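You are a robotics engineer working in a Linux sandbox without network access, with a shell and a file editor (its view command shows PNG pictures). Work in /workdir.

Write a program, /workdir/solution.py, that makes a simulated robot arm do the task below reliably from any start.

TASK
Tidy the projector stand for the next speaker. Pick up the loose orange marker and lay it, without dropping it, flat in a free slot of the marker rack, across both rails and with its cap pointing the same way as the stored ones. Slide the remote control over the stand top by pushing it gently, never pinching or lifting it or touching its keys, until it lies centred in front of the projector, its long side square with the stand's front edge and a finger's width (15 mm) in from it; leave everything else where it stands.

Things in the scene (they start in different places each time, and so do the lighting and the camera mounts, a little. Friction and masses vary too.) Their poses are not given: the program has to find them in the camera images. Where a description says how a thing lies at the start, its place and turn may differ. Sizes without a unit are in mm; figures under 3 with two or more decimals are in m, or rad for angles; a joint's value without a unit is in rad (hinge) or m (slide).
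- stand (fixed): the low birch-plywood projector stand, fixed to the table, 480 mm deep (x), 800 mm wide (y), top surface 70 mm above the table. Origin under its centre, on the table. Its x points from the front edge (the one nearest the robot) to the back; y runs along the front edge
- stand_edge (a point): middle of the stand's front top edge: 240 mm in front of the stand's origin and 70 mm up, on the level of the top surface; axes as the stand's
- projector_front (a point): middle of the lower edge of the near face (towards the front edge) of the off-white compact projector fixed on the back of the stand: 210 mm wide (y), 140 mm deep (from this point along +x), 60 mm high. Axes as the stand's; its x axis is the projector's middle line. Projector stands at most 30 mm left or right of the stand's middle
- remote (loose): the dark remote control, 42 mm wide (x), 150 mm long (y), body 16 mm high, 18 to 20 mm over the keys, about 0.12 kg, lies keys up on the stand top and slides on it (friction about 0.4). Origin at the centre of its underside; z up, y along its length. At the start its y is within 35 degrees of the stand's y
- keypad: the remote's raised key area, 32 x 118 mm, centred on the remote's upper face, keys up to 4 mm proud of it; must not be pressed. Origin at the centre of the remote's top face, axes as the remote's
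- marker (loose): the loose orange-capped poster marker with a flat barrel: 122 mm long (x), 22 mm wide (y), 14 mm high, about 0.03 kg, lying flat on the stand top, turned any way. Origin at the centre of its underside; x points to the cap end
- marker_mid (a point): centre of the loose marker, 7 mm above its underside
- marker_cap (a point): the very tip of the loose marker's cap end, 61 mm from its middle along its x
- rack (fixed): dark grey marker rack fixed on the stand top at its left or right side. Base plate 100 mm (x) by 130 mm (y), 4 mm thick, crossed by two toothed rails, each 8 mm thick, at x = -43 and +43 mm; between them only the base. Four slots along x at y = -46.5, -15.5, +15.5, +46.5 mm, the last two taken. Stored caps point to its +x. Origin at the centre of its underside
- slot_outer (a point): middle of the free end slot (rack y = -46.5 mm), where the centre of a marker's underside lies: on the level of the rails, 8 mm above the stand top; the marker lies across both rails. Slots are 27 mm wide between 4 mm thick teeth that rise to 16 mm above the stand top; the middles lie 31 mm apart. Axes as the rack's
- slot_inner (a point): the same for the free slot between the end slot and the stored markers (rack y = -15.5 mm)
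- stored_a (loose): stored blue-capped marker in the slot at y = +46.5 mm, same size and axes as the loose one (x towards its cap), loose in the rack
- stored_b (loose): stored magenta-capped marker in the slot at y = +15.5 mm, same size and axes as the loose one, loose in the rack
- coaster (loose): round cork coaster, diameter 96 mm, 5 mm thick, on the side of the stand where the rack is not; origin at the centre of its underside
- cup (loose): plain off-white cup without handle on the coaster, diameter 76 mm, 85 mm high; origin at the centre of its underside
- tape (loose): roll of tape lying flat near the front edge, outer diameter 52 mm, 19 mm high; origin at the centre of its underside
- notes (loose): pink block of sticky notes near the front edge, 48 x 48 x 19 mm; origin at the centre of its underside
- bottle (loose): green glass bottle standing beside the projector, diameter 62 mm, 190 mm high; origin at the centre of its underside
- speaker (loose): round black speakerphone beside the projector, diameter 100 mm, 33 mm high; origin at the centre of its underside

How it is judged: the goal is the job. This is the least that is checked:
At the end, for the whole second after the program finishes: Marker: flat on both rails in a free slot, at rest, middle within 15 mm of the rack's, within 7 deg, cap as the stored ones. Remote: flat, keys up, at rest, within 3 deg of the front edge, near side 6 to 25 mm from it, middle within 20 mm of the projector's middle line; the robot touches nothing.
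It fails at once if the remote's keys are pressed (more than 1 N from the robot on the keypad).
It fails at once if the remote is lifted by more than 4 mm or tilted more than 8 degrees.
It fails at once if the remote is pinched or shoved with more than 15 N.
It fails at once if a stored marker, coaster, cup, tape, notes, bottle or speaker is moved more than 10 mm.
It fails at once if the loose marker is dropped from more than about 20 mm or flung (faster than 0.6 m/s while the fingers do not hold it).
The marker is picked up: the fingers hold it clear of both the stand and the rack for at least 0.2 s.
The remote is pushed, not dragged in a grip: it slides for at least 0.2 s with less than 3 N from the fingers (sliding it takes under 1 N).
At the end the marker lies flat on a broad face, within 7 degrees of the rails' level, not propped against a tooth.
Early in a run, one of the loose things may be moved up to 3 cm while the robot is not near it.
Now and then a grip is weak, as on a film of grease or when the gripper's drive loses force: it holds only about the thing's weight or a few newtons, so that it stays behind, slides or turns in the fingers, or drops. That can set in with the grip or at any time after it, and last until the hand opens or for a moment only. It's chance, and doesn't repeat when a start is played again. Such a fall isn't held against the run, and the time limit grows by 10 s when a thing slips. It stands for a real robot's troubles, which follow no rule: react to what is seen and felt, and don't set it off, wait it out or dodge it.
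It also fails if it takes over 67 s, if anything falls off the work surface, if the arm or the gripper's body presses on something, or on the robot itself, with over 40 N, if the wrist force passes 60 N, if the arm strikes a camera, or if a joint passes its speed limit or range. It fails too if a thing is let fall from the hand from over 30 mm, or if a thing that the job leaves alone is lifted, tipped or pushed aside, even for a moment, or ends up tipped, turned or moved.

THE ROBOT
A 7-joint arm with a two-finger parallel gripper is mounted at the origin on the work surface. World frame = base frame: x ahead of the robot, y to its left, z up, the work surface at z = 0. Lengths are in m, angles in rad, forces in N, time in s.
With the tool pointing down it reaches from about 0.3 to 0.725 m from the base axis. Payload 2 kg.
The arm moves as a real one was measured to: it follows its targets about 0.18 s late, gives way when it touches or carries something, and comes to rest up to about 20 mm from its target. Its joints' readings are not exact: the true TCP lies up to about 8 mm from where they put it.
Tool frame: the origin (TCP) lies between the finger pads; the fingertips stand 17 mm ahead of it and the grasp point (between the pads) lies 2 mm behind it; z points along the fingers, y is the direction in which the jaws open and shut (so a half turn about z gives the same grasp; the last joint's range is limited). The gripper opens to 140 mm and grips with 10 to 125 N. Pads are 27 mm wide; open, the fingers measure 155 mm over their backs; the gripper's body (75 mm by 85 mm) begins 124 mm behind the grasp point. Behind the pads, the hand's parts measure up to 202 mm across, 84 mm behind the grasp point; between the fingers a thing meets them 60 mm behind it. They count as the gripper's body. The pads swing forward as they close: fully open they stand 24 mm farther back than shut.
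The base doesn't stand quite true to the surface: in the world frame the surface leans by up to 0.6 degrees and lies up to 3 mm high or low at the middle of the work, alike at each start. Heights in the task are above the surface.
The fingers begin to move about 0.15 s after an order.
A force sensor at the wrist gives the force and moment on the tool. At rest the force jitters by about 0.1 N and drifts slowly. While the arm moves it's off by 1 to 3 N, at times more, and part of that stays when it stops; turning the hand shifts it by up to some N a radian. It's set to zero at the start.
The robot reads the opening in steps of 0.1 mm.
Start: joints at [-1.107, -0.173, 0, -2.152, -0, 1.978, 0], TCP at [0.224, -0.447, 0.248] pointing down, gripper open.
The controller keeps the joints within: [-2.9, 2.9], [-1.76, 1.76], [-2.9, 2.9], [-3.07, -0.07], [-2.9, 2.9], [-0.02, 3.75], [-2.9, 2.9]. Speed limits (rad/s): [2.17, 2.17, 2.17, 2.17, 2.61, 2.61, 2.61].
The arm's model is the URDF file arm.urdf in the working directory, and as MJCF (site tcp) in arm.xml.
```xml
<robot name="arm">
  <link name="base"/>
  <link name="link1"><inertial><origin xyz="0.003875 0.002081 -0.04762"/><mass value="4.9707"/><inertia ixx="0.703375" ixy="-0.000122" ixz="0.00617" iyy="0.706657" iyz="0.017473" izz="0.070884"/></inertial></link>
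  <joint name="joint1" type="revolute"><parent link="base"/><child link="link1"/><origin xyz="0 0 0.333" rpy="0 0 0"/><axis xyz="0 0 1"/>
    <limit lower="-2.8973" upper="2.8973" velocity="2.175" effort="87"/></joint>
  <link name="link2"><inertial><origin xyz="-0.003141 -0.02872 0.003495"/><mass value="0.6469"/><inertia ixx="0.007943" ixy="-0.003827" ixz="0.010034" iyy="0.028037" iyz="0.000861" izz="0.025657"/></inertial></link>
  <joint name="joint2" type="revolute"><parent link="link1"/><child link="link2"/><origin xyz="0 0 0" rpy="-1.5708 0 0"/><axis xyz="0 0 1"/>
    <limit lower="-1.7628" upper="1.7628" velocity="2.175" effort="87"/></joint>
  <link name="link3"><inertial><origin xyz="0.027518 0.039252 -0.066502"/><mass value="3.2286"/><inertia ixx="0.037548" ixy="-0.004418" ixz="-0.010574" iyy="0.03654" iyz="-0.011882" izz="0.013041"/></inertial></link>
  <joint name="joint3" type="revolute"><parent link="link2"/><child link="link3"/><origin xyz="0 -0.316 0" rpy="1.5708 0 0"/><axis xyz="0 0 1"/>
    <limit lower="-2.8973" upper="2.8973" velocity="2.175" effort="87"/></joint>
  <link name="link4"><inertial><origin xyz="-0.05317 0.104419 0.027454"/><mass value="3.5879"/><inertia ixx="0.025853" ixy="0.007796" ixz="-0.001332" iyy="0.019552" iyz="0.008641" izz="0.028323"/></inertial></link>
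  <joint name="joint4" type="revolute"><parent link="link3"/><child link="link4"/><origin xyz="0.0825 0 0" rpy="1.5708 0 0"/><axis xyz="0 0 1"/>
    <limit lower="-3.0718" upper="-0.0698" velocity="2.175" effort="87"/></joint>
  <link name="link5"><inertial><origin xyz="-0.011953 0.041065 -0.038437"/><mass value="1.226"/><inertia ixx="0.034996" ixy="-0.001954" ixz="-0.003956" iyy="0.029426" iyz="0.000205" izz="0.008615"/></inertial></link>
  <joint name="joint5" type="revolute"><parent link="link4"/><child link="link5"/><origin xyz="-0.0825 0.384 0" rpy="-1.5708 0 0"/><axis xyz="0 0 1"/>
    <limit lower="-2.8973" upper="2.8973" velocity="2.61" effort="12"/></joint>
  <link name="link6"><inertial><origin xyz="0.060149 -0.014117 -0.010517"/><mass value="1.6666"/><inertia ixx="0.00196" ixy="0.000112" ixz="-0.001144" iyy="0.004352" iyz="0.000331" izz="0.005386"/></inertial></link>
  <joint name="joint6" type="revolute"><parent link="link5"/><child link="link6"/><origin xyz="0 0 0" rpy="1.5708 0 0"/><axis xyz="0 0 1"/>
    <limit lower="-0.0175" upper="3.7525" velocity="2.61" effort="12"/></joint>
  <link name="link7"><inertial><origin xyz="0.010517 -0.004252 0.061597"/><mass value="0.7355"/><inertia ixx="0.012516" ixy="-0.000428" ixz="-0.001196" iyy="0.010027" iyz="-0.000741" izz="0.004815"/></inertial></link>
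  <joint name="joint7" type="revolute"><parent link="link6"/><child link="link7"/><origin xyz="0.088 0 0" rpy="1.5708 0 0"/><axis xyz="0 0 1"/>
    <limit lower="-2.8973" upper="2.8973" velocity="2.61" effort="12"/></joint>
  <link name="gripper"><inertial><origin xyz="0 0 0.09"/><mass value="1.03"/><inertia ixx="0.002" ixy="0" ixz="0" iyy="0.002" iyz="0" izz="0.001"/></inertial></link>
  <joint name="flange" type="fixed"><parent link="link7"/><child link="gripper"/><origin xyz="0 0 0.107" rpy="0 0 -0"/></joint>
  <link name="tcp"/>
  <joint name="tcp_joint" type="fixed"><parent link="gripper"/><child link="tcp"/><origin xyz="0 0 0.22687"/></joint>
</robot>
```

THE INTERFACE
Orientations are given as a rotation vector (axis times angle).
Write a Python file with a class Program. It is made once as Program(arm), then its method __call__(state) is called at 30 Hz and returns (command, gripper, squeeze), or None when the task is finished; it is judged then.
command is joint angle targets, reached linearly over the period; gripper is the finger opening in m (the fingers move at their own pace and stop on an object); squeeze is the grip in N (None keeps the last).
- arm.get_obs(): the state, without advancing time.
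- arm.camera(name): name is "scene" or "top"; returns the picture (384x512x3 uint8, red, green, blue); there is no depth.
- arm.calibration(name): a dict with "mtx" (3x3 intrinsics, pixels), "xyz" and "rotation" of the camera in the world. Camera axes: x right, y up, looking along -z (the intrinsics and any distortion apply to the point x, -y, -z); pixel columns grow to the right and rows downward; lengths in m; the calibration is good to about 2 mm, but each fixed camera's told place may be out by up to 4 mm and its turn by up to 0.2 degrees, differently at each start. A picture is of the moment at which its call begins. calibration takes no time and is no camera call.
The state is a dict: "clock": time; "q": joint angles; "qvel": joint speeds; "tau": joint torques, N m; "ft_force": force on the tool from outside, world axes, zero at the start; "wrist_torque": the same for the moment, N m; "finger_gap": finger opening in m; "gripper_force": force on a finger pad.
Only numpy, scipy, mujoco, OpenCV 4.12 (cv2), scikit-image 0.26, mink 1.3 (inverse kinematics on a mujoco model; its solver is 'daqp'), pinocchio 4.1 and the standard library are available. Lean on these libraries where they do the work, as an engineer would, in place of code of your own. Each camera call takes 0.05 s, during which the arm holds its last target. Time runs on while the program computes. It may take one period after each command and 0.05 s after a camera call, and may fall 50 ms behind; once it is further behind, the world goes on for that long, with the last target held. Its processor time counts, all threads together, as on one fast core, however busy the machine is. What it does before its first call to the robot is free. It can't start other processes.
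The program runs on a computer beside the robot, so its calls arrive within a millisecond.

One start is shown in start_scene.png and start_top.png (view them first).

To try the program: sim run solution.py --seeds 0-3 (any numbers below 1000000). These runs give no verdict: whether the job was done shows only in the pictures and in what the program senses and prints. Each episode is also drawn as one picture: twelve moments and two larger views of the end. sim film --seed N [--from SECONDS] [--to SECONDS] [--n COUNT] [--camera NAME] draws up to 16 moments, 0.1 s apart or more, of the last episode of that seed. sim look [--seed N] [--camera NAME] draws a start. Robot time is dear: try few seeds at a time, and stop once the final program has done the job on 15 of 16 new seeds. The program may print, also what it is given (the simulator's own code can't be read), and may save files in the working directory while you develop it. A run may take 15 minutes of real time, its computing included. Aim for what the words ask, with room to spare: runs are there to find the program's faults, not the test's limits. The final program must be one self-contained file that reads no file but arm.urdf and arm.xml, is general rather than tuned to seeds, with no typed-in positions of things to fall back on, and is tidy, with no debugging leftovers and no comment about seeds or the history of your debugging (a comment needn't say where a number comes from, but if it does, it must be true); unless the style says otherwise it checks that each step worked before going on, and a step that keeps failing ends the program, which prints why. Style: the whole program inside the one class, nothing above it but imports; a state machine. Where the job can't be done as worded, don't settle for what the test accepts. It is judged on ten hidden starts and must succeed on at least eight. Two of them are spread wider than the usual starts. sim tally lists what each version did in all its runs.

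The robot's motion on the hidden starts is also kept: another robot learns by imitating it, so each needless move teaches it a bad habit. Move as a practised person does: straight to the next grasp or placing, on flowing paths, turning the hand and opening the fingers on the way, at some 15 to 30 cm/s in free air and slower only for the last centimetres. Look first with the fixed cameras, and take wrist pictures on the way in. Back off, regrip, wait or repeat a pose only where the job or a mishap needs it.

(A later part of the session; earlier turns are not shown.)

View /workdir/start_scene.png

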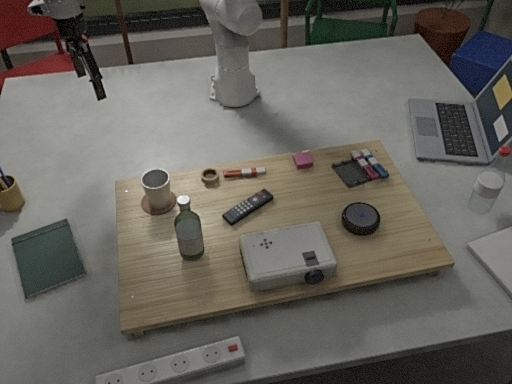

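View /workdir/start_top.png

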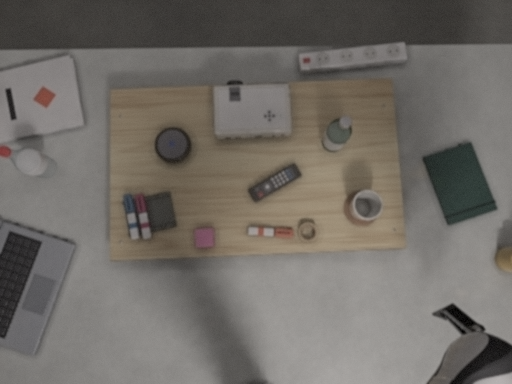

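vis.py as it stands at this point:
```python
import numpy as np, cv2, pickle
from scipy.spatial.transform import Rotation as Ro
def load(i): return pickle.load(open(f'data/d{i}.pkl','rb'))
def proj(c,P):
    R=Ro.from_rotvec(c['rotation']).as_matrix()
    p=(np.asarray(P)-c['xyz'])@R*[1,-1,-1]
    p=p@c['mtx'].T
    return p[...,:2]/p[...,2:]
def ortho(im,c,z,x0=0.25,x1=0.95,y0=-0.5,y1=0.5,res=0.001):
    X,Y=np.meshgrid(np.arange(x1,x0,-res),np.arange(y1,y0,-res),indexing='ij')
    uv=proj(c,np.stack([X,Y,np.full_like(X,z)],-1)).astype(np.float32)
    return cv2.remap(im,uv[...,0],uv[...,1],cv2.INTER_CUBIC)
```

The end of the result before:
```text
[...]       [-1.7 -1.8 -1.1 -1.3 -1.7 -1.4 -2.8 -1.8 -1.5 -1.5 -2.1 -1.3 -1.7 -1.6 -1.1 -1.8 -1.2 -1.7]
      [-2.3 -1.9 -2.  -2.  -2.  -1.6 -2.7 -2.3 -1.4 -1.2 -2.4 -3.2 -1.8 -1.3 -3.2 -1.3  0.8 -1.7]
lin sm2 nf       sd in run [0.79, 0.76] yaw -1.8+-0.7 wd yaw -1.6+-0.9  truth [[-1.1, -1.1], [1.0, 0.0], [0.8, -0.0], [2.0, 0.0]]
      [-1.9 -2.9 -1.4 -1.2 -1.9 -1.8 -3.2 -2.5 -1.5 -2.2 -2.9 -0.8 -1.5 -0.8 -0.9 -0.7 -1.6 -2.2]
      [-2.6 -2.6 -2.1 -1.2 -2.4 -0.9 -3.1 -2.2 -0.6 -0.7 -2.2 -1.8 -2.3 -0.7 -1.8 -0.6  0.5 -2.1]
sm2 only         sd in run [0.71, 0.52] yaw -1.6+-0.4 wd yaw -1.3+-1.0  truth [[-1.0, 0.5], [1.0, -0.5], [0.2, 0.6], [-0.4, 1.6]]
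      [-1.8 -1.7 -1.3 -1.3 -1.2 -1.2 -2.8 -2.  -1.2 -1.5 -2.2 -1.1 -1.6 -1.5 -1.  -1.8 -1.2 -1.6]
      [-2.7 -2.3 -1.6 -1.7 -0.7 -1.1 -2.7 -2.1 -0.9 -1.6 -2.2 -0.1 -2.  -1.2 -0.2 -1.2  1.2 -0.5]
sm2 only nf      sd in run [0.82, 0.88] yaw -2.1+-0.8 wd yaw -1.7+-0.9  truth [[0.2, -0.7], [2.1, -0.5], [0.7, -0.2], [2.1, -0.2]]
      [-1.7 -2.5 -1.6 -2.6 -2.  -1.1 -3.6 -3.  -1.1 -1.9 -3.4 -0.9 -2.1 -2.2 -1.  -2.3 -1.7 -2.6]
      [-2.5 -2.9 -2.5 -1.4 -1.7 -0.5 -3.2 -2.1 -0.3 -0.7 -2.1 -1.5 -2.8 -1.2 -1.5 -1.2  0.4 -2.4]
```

```bash
cd /workdir && cat > tp.py <<'E'
import glob,pickle; exec(open('solution.py').read())
np.set_printoptions(suppress=True,precision=2,linewidth=200)
S=[]
for f in sorted(glob.glob('logs/*')):
    D=pickle.load(open(f,'rb')); S.append((f[-9:-4],D['cameras'],{k:np.float32(v) for k,v in D['F'][2]['images'].items()},D))
O=[]
for n,c,im,D in S:
    self=Program(None); self.cameras=c
    plan = self._plan_view("scene", im['scene'], 0.019)
    offsets = np.arange(-13, 14) * self.CELL
    ring = np.interp(np.hypot(offsets[:, None], offsets), [0.012, 0.019, 0.024, 0.028],[-1, 0.6, 0.6, 0.1])
    match = cv2.matchTemplate(plan.sum(2), np.float32(ring), cv2.TM_CCOEFF_NORMED)
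    warm = np.isin(self._classify(plan), [0,2])
    match *= cv2.blur(np.float32(warm), (17, 17))[13:-13, 13:-13] > 0.9
    match = match[:len(match) // 2]; r=[]
    for k in range(3):
        i=np.unravel_index(match.argmax(), match.shape); r.append((round(float(match.max()),2),np.int32(self._cell_position(np.array(i)+13)*1e3).tolist())); cv2.circle(match,(int(i[1]),int(i[0])),15,0,-1)
    print(n,r,'mk',D['F'][0]['x']*[1e3,1e3,57])
    O.append(np.hstack([plan[:90,80:320],self._plan_view("top", im['top'], 0.019)[:90,80:320]]))
O=O[-18:]; cv2.imwrite('m2.png',cv2.resize(np.vstack([np.hstack(O[i:i+2]) for i in range(0,18,2)]),None,fx=2,fy=2,interpolation=cv2.INTER_CUBIC)[...,::-1]*1.3)
E
python tp.py
```

View /workdir/m2.png

```text
Traceback (most recent call last):
  File "/workdir/tp.py", line 9, in <module>
    plan = self._plan_view("scene", im['scene'], 0.019)
                                    ~~^^^^^^^^^
KeyError: 'scene'
```

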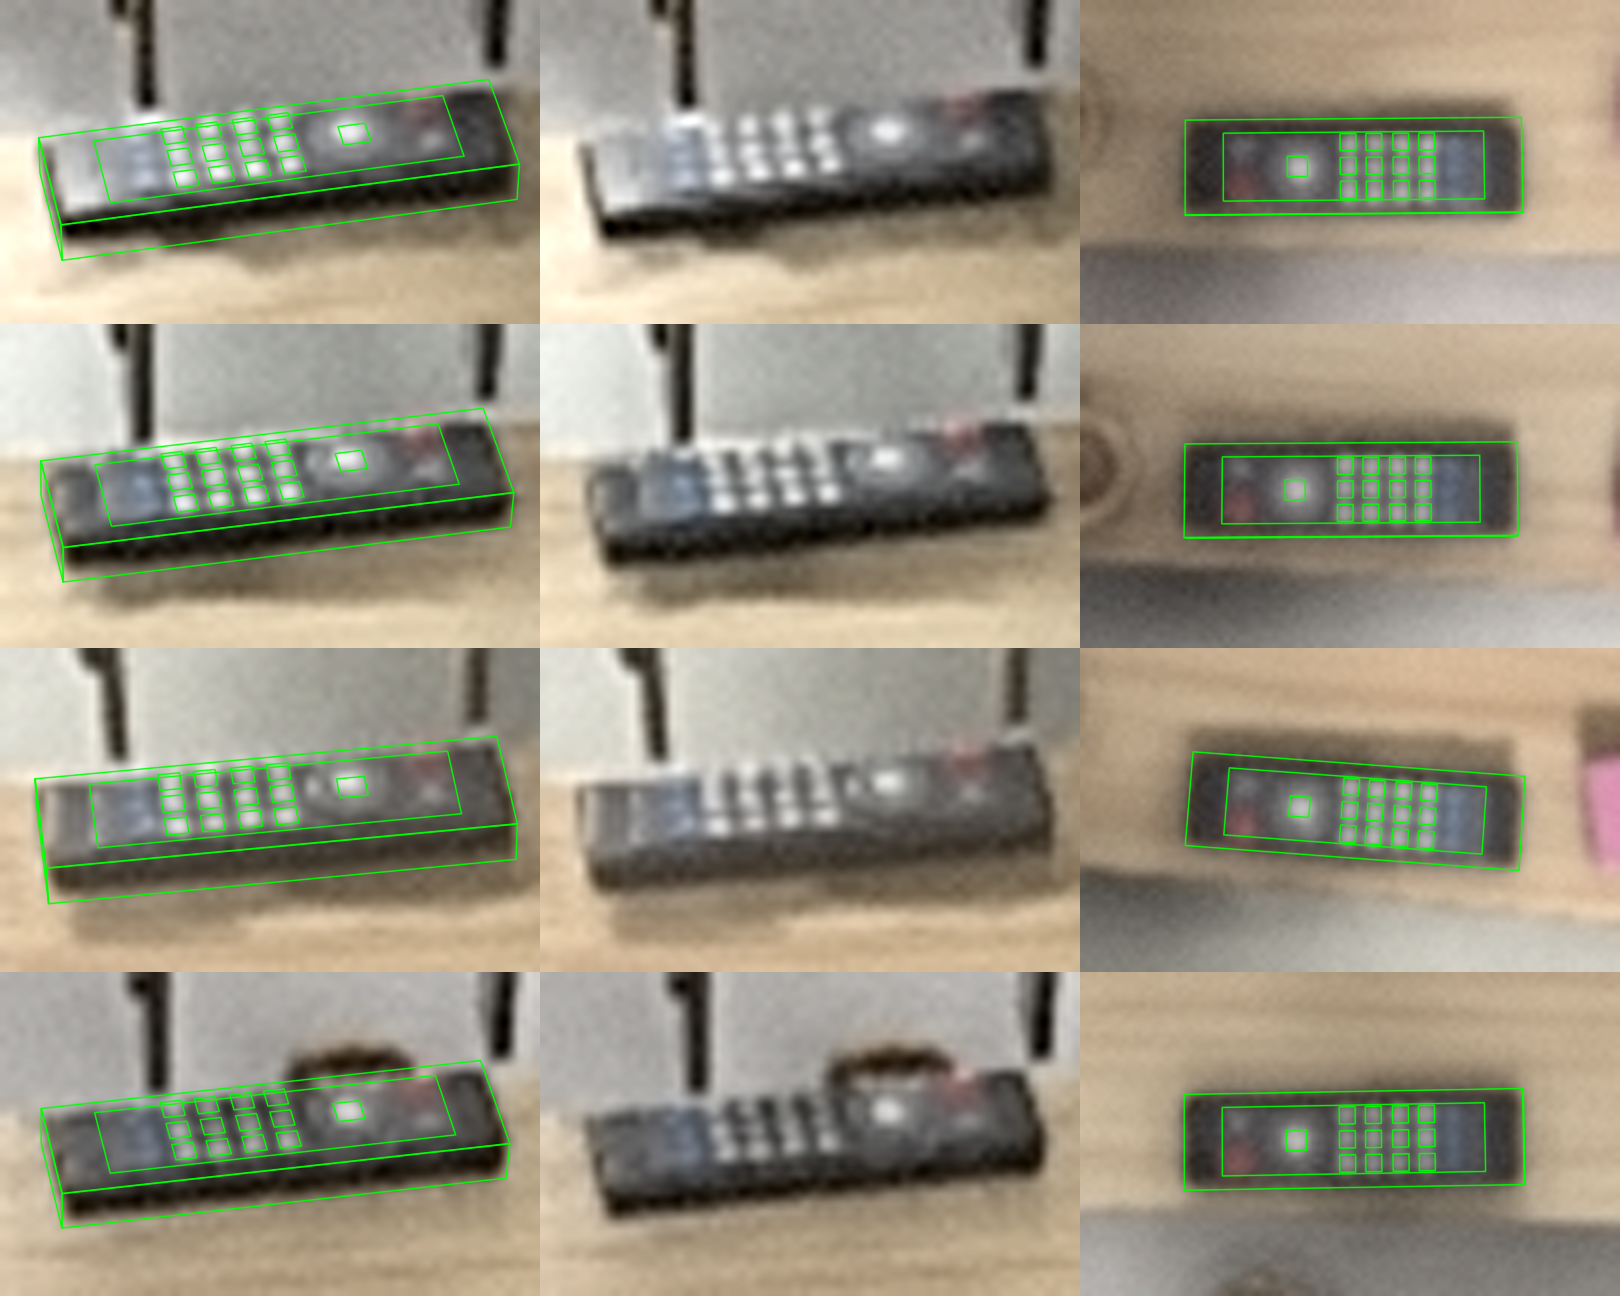

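```bash
cd /workdir && sed -i "s/{k:np.float32(v) for k,v in D\['F'\]\[2\]\['images'\].items()}/{k:np.float32(v) for F in D['F'][::-1] if F['t']<2 for k,v in F['images'].items()}/" tp.py && python tp.py
```

View /workdir/m2.png

```text
_5491 [(0.83, [-172, 140]), (0.55, [-115, 27]), (0.51, [-197, -12])] mk [-174.37   22.67 -140.61]
_7698 [(0.83, [-188, -142]), (0.6, [-152, -26]), (0.59, [-153, 62])] mk [-180.67   27.23  -88.06]
_9553 [(0.8, [-174, -140]), (0.58, [-31, -238]), (0.55, [-150, -26])] mk [-181.33   15.48  -79.63]
11515 [(0.79, [-190, -144]), (0.66, [-94, 0]), (0.48, [-148, -138])] mk [-177.16   -0.22 -177.32]
14523 [(0.72, [-186, -138]), (0.63, [-111, -4]), (0.54, [-142, -144])] mk [-176.52  -14.93   16.21]
14527 [(0.75, [-178, -140]), (0.59, [-123, 21]), (0.55, [-135, -128])] mk [-177.52   -7.55   39.49]
14526 [(0.8, [-194, 142]), (0.55, [-121, 0]), (0.54, [-152, 140])] mk [-174.81   36.6   -43.16]
14525 [(0.69, [-180, -136]), (0.51, [-79, 300]), (0.51, [-53, -198])] mk [-174.36   36.59  104.9 ]
24915 [(0.75, [-178, -140]), (0.59, [-123, 21]), (0.55, [-135, -128])] mk [-177.68   -7.73   39.45]
24918 [(0.87, [-178, -144]), (0.67, [-107, 33]), (0.56, [-190, 176])] mk [-180.59   34.45    8.67]
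24912 [(0.69, [-180, -136]), (0.51, [-79, 300]), (0.51, [-53, -198])] mk [-174.44   36.59  104.8 ]
24913 [(0.68, [-188, 144]), (0.57, [-204, 374]), (0.51, [-176, -55])] mk [-181.03  -32.78 -132.71]
28908 [(0.78, [-192, 140]), (0.58, [-155, -51]), (0.52, [-150, 128])] mk [-175.42   -1.63  -97.26]
28961 [(0.74, [-201, 138]), (0.52, [-148, -14]), (0.5, [-73, 315])] mk [-179.71  -36.01  -99.56]
_4924 [(0.68, [-188, 144]), (0.57, [-204, 374]), (0.51, [-176, -55])] mk [-181.03  -32.78 -132.71]
_4923 [(0.74, [-201, 138]), (0.52, [-148, -14]), (0.5, [-73, 315])] mk [-179.71  -36.01  -99.56]
_4925 [(0.64, [-113, 0]), (0.62, [-197, 144]), (0.56, [-159, 122])] mk [-180.37    0.79    1.62]
_4927 [(0.84, [-172, 144]), (0.53, [-155, 51]), (0.52, [-47, 278])] mk [-170.38    8.19  -71.58]
[ WARN:0@1.538] global loadsave.cpp:1063 imwrite_ Unsupported depth image for selected encoder is fallbacked to CV_8U.
```

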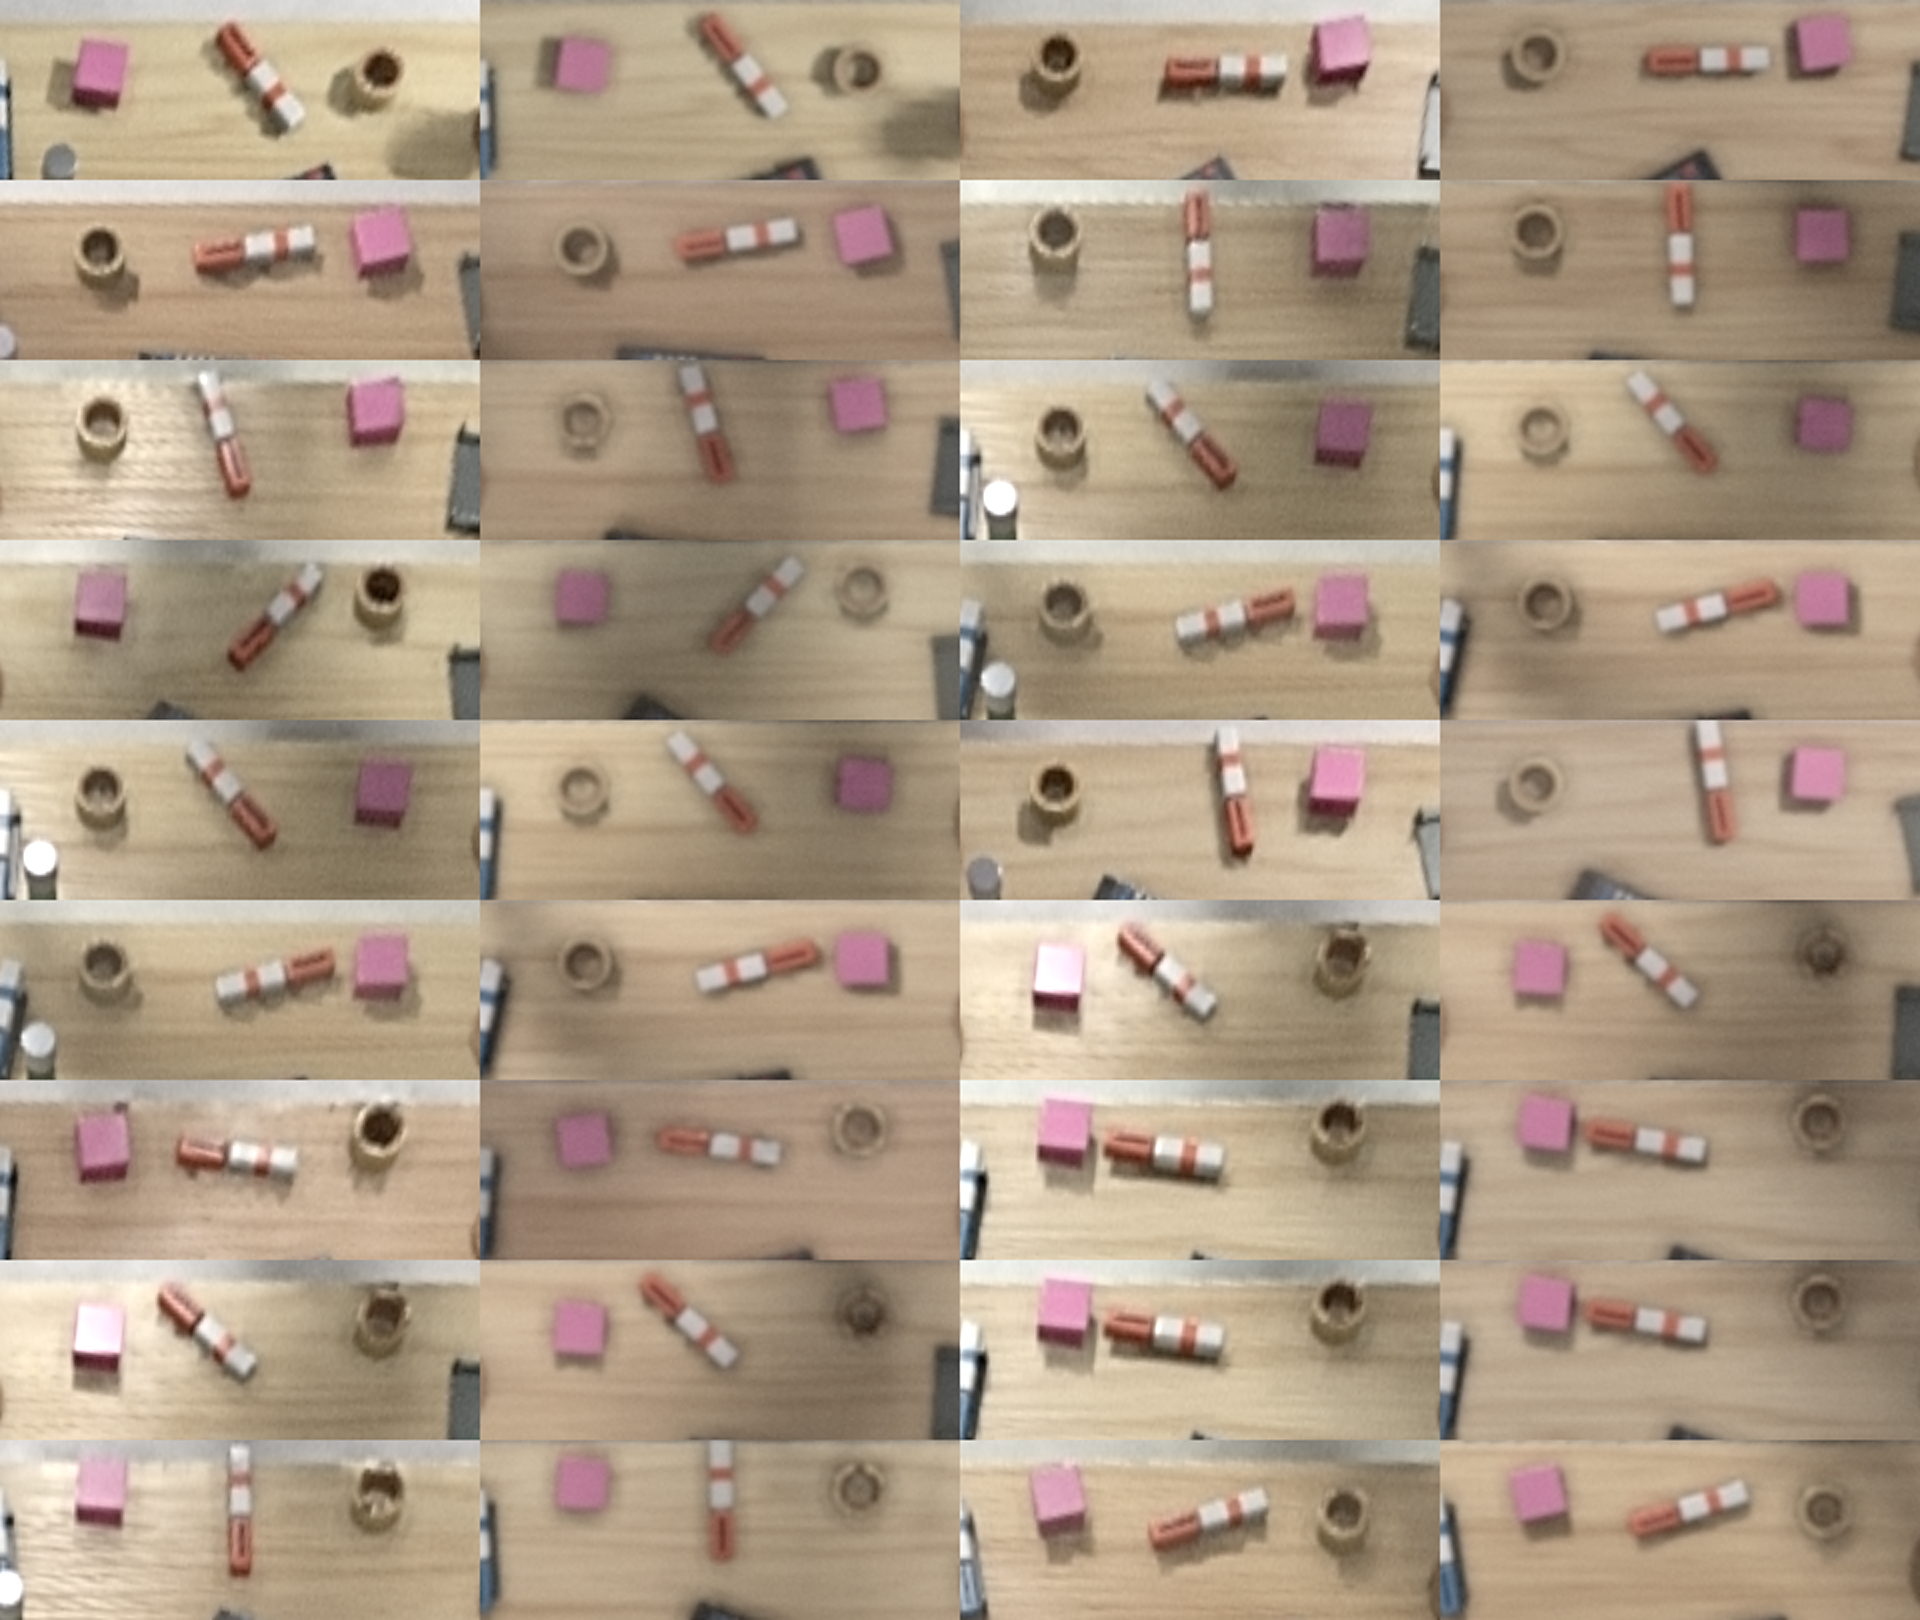

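```bash
cd /workdir && sed -n 1,14p tv.py; cat > tp2.py <<'E'
import glob,pickle; exec(open('solution.py').read())
np.set_printoptions(suppress=True,precision=2,linewidth=200)
S=[];seen=set()
for f in sorted(glob.glob('logs/*')):
    D=pickle.load(open(f,'rb')); k=tuple(np.round(D['rack'][:2]*300))
    if k in seen: continue
    seen.add(k); S.append((f[-9:-4],D['cameras'],{k:np.float32(v) for F in D['F'][::-1] if F['t']<2 for k,v in F['images'].items()}))
pickle.dump(S,open('surv.pkl','wb'))
E
python tp2.py; python -c "
import pickle;d=pickle.load(open('/workdir/data/d0.pkl','rb'));print(type(d),d.keys() if isinstance(d,dict) else len(d))"
```

```text
import time,sys
exec(open('p_head.py').read()+open('p_vis.py').read())
from vis import load
np.set_printoptions(suppress=True,precision=1,linewidth=200)
U=np.array([1e3,1e3,1e3,57.3]); D={};out=[]
for i in range(14):
    d=load(i); p=Program(); p.shapes=p._make_shapes(); p.patterns=p._make_patterns()
    p.arm=type('A',(),{'calibration':staticmethod(lambda n:d['cal'][n])})
    ims={n:np.float32(d['im'][n][0]) for n in('top','scene')}
    t=time.process_time(); ok=p._find_stand(ims); T=[time.process_time()-t]; R={}
    for th,h,dg in[('marker',.014,np.arange(0,360,6)),('remote',.016,np.arange(-60,61,5)),('rack',.01,np.arange(0,360,5)),('notes',.019,np.arange(-45,45,6)),('projector',.06,[0])]:
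        t=time.process_time(); R[th]=p._search(th,'top',ims['top']); T.append(time.process_time()-t)
    R['tape']=p._find_tape(ims['scene']); R['bottle']=p._find_bottle(ims['top']); R['smk']=p._search('marker','scene',ims['scene']); R['nos']=p._search('notes','scene',ims['scene']);R['srm']=p._search('remote','scene',ims['scene'])
    if 0: print(i,ok,*[(k[:3],None if v is None else (v*U)[[0,1,3]].round().tolist()) for k,v in R.items()])
<class 'dict'> dict_keys(['cal', 'st', 'im'])
```

```bash
cd /workdir && cat > tp3.py <<'E'
import glob,pickle; exec(open('solution.py').read())
from vis import load
np.set_printoptions(suppress=True,precision=2,linewidth=200)
S=pickle.load(open('surv.pkl','rb'))
if len(S)<20:
  for i in range(14):
    d=load(i); p=Program(type('A',(),{'calibration':staticmethod(lambda n:d['cal'][n])})); ims={n:np.float32(d['im'][n][0]) for n in('top','scene')}; p._find_stand(ims); S.append((str(i),p.cameras,ims))
  pickle.dump(S,open('surv.pkl','wb'))
self=Program(None); offsets = np.arange(-16, 17) * self.CELL; R=np.hypot(offsets[:, None], offsets)
P={'top':[],'scene':[]}
for n,c,im in S:
    self.cameras=c; t=self._find_tape(im['scene'])
    if abs(t[1])<.1: continue
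    i=np.int32(np.rint((t[:2]+[.24,.4])/.002))
    for cam in P:
        a=self._plan_view(cam,im[cam],.019).sum(2)[i[0]-16:i[0]+17,i[1]-16:i[1]+17]; P[cam].append((a-a.mean())/a.std())
for cam in P:
    m=np.mean(P[cam],0); print(cam,np.array([m[(R>r-.001)&(R<=r+.001)].mean() for r in np.arange(0,.034,.002)]))
cv2.imwrite('m2.png',cv2.resize(np.uint8(np.hstack([np.mean(P[c],0) for c in P]).clip(-2,2)*60+128),None,fx=10,fy=10))
def score(im,k):
    tot=[]
    for cam,(r,v) in k.items():
        plan=self._plan_view(cam,im[cam],.019)[:130]
        tot.append(cv2.matchTemplate(plan.sum(2),np.float32(np.interp(R[2:-2,2:-2],r,v)),cv2.TM_CCOEFF_NORMED))
    return tot
k={'scene':([0.012, 0.019, 0.024, 0.028],[-1, 0.6, 0.6, 0.1]),'top':([.008,.015,.019,.024,.028],[-.3,-1,1,.7,-.4])}
for n,c,im in S:
    self.cameras=c; a,b=score(im,k); r=[]
    m=(a+b)/2; pts=self._cell_position(np.moveaxis(np.indices(m.shape),0,-1)+14)
    for th,sz in(('marker',(.061,.011)),('notes',(.024,.024)),('remote',(.021,.075)),('rack',(.061,.065))):
        m[self._distances(pts,self._search(th,'top',im['top']),sz)<.022]=0
    for j in range(2):
        i=np.unravel_index(m.argmax(), m.shape); r.append((round(float(m.max()),2),round(float(a[i]),2),round(float(b[i]),2),np.int32(self._cell_position(np.array(i)+14)*1e3).tolist())); cv2.circle(m,(int(i[1]),int(i[0])),10,0,-1)
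    print(n,r)
E
python tp3.py
```

```text
top [-1.39 -1.33 -1.24 -1.16 -1.14 -1.24 -1.38 -1.42 -1.19 -0.67 -0.09  0.3   0.48  0.43  0.29  0.26  0.35]
scene [-1.7  -1.69 -1.66 -1.65 -1.65 -1.66 -1.61 -1.44 -1.05 -0.49  0.05  0.43  0.64  0.64  0.52  0.42  0.38]
_5491 [(0.57, 0.79, 0.34, [-169, 142]), (0.27, 0.43, 0.1, [-31, -190])]
_7698 [(0.65, 0.79, 0.52, [-188, -142]), (0.28, 0.48, 0.09, [-146, -150])]
_9553 [(0.63, 0.77, 0.49, [-174, -142]), (0.32, 0.48, 0.15, [-135, -120])]
11515 [(0.62, 0.74, 0.51, [-190, -144]), (0.3, 0.44, 0.16, [-148, -138])]
14523 [(0.47, 0.67, 0.27, [-184, -140]), (0.35, 0.43, 0.26, [-67, -272])]
14527 [(0.45, 0.7, 0.19, [-178, -142]), (0.3, 0.44, 0.17, [-83, 286])]
14526 [(0.42, 0.7, 0.13, [-196, 144]), (0.3, 0.36, 0.23, [-67, -264])]
14525 [(0.49, 0.65, 0.34, [-180, -138]), (0.28, 0.41, 0.15, [-39, -182])]
24918 [(0.66, 0.84, 0.48, [-178, -144]), (0.29, 0.45, 0.13, [-137, -158])]
24913 [(0.35, 0.63, 0.06, [-186, 144]), (0.29, 0.35, 0.24, [-69, -262])]
28908 [(0.51, 0.74, 0.28, [-192, 140]), (0.26, 0.34, 0.18, [-113, 254])]
28961 [(0.54, 0.69, 0.39, [-199, 138]), (0.27, 0.42, 0.11, [-97, 248])]
_4925 [(0.35, 0.45, 0.26, [-49, 274]), (0.32, 0.53, 0.12, [-194, 140])]
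_4927 [(0.62, 0.81, 0.43, [-172, 144]), (0.3, 0.48, 0.13, [-47, 280])]
0 [(0.51, 0.66, 0.36, [-180, -140]), (0.28, 0.47, 0.1, [-139, -124])]
1 [(0.56, 0.79, 0.34, [-169, 142]), (0.27, 0.28, 0.26, [-204, -366])]
2 [(0.44, 0.71, 0.16, [-176, -138]), (0.29, 0.42, 0.17, [-71, -266])]
3 [(0.47, 0.68, 0.26, [-180, 140]), (0.29, 0.34, 0.24, [-71, -268])]
4 [(0.45, 0.7, 0.19, [-194, 140]), (0.29, 0.36, 0.22, [-73, 276])]
5 [(0.65, 0.79, 0.52, [-188, -142]), (0.29, 0.48, 0.09, [-146, -150])]
6 [(0.63, 0.77, 0.49, [-174, -142]), (0.32, 0.44, 0.2, [-134, -124])]
7 [(0.44, 0.65, 0.22, [-196, -140]), (0.31, 0.36, 0.26, [-81, 270])]
8 [(0.62, 0.74, 0.51, [-190, -144]), (0.3, 0.44, 0.16, [-148, -138])]
9 [(0.45, 0.62, 0.28, [-199, 140]), (0.29, 0.42, 0.16, [-41, 370])]
10 [(0.34, 0.59, 0.09, [-188, -144]), (0.29, 0.34, 0.24, [-64, 274])]
11 [(0.49, 0.59, 0.4, [-196, 140]), (0.3, 0.44, 0.16, [-55, 276])]
12 [(0.58, 0.78, 0.37, [-194, 144]), (0.32, 0.43, 0.21, [-83, 268])]
13 [(0.5, 0.71, 0.29, [-197, 138]), (0.34, 0.5, 0.18, [-86, 266])]
```

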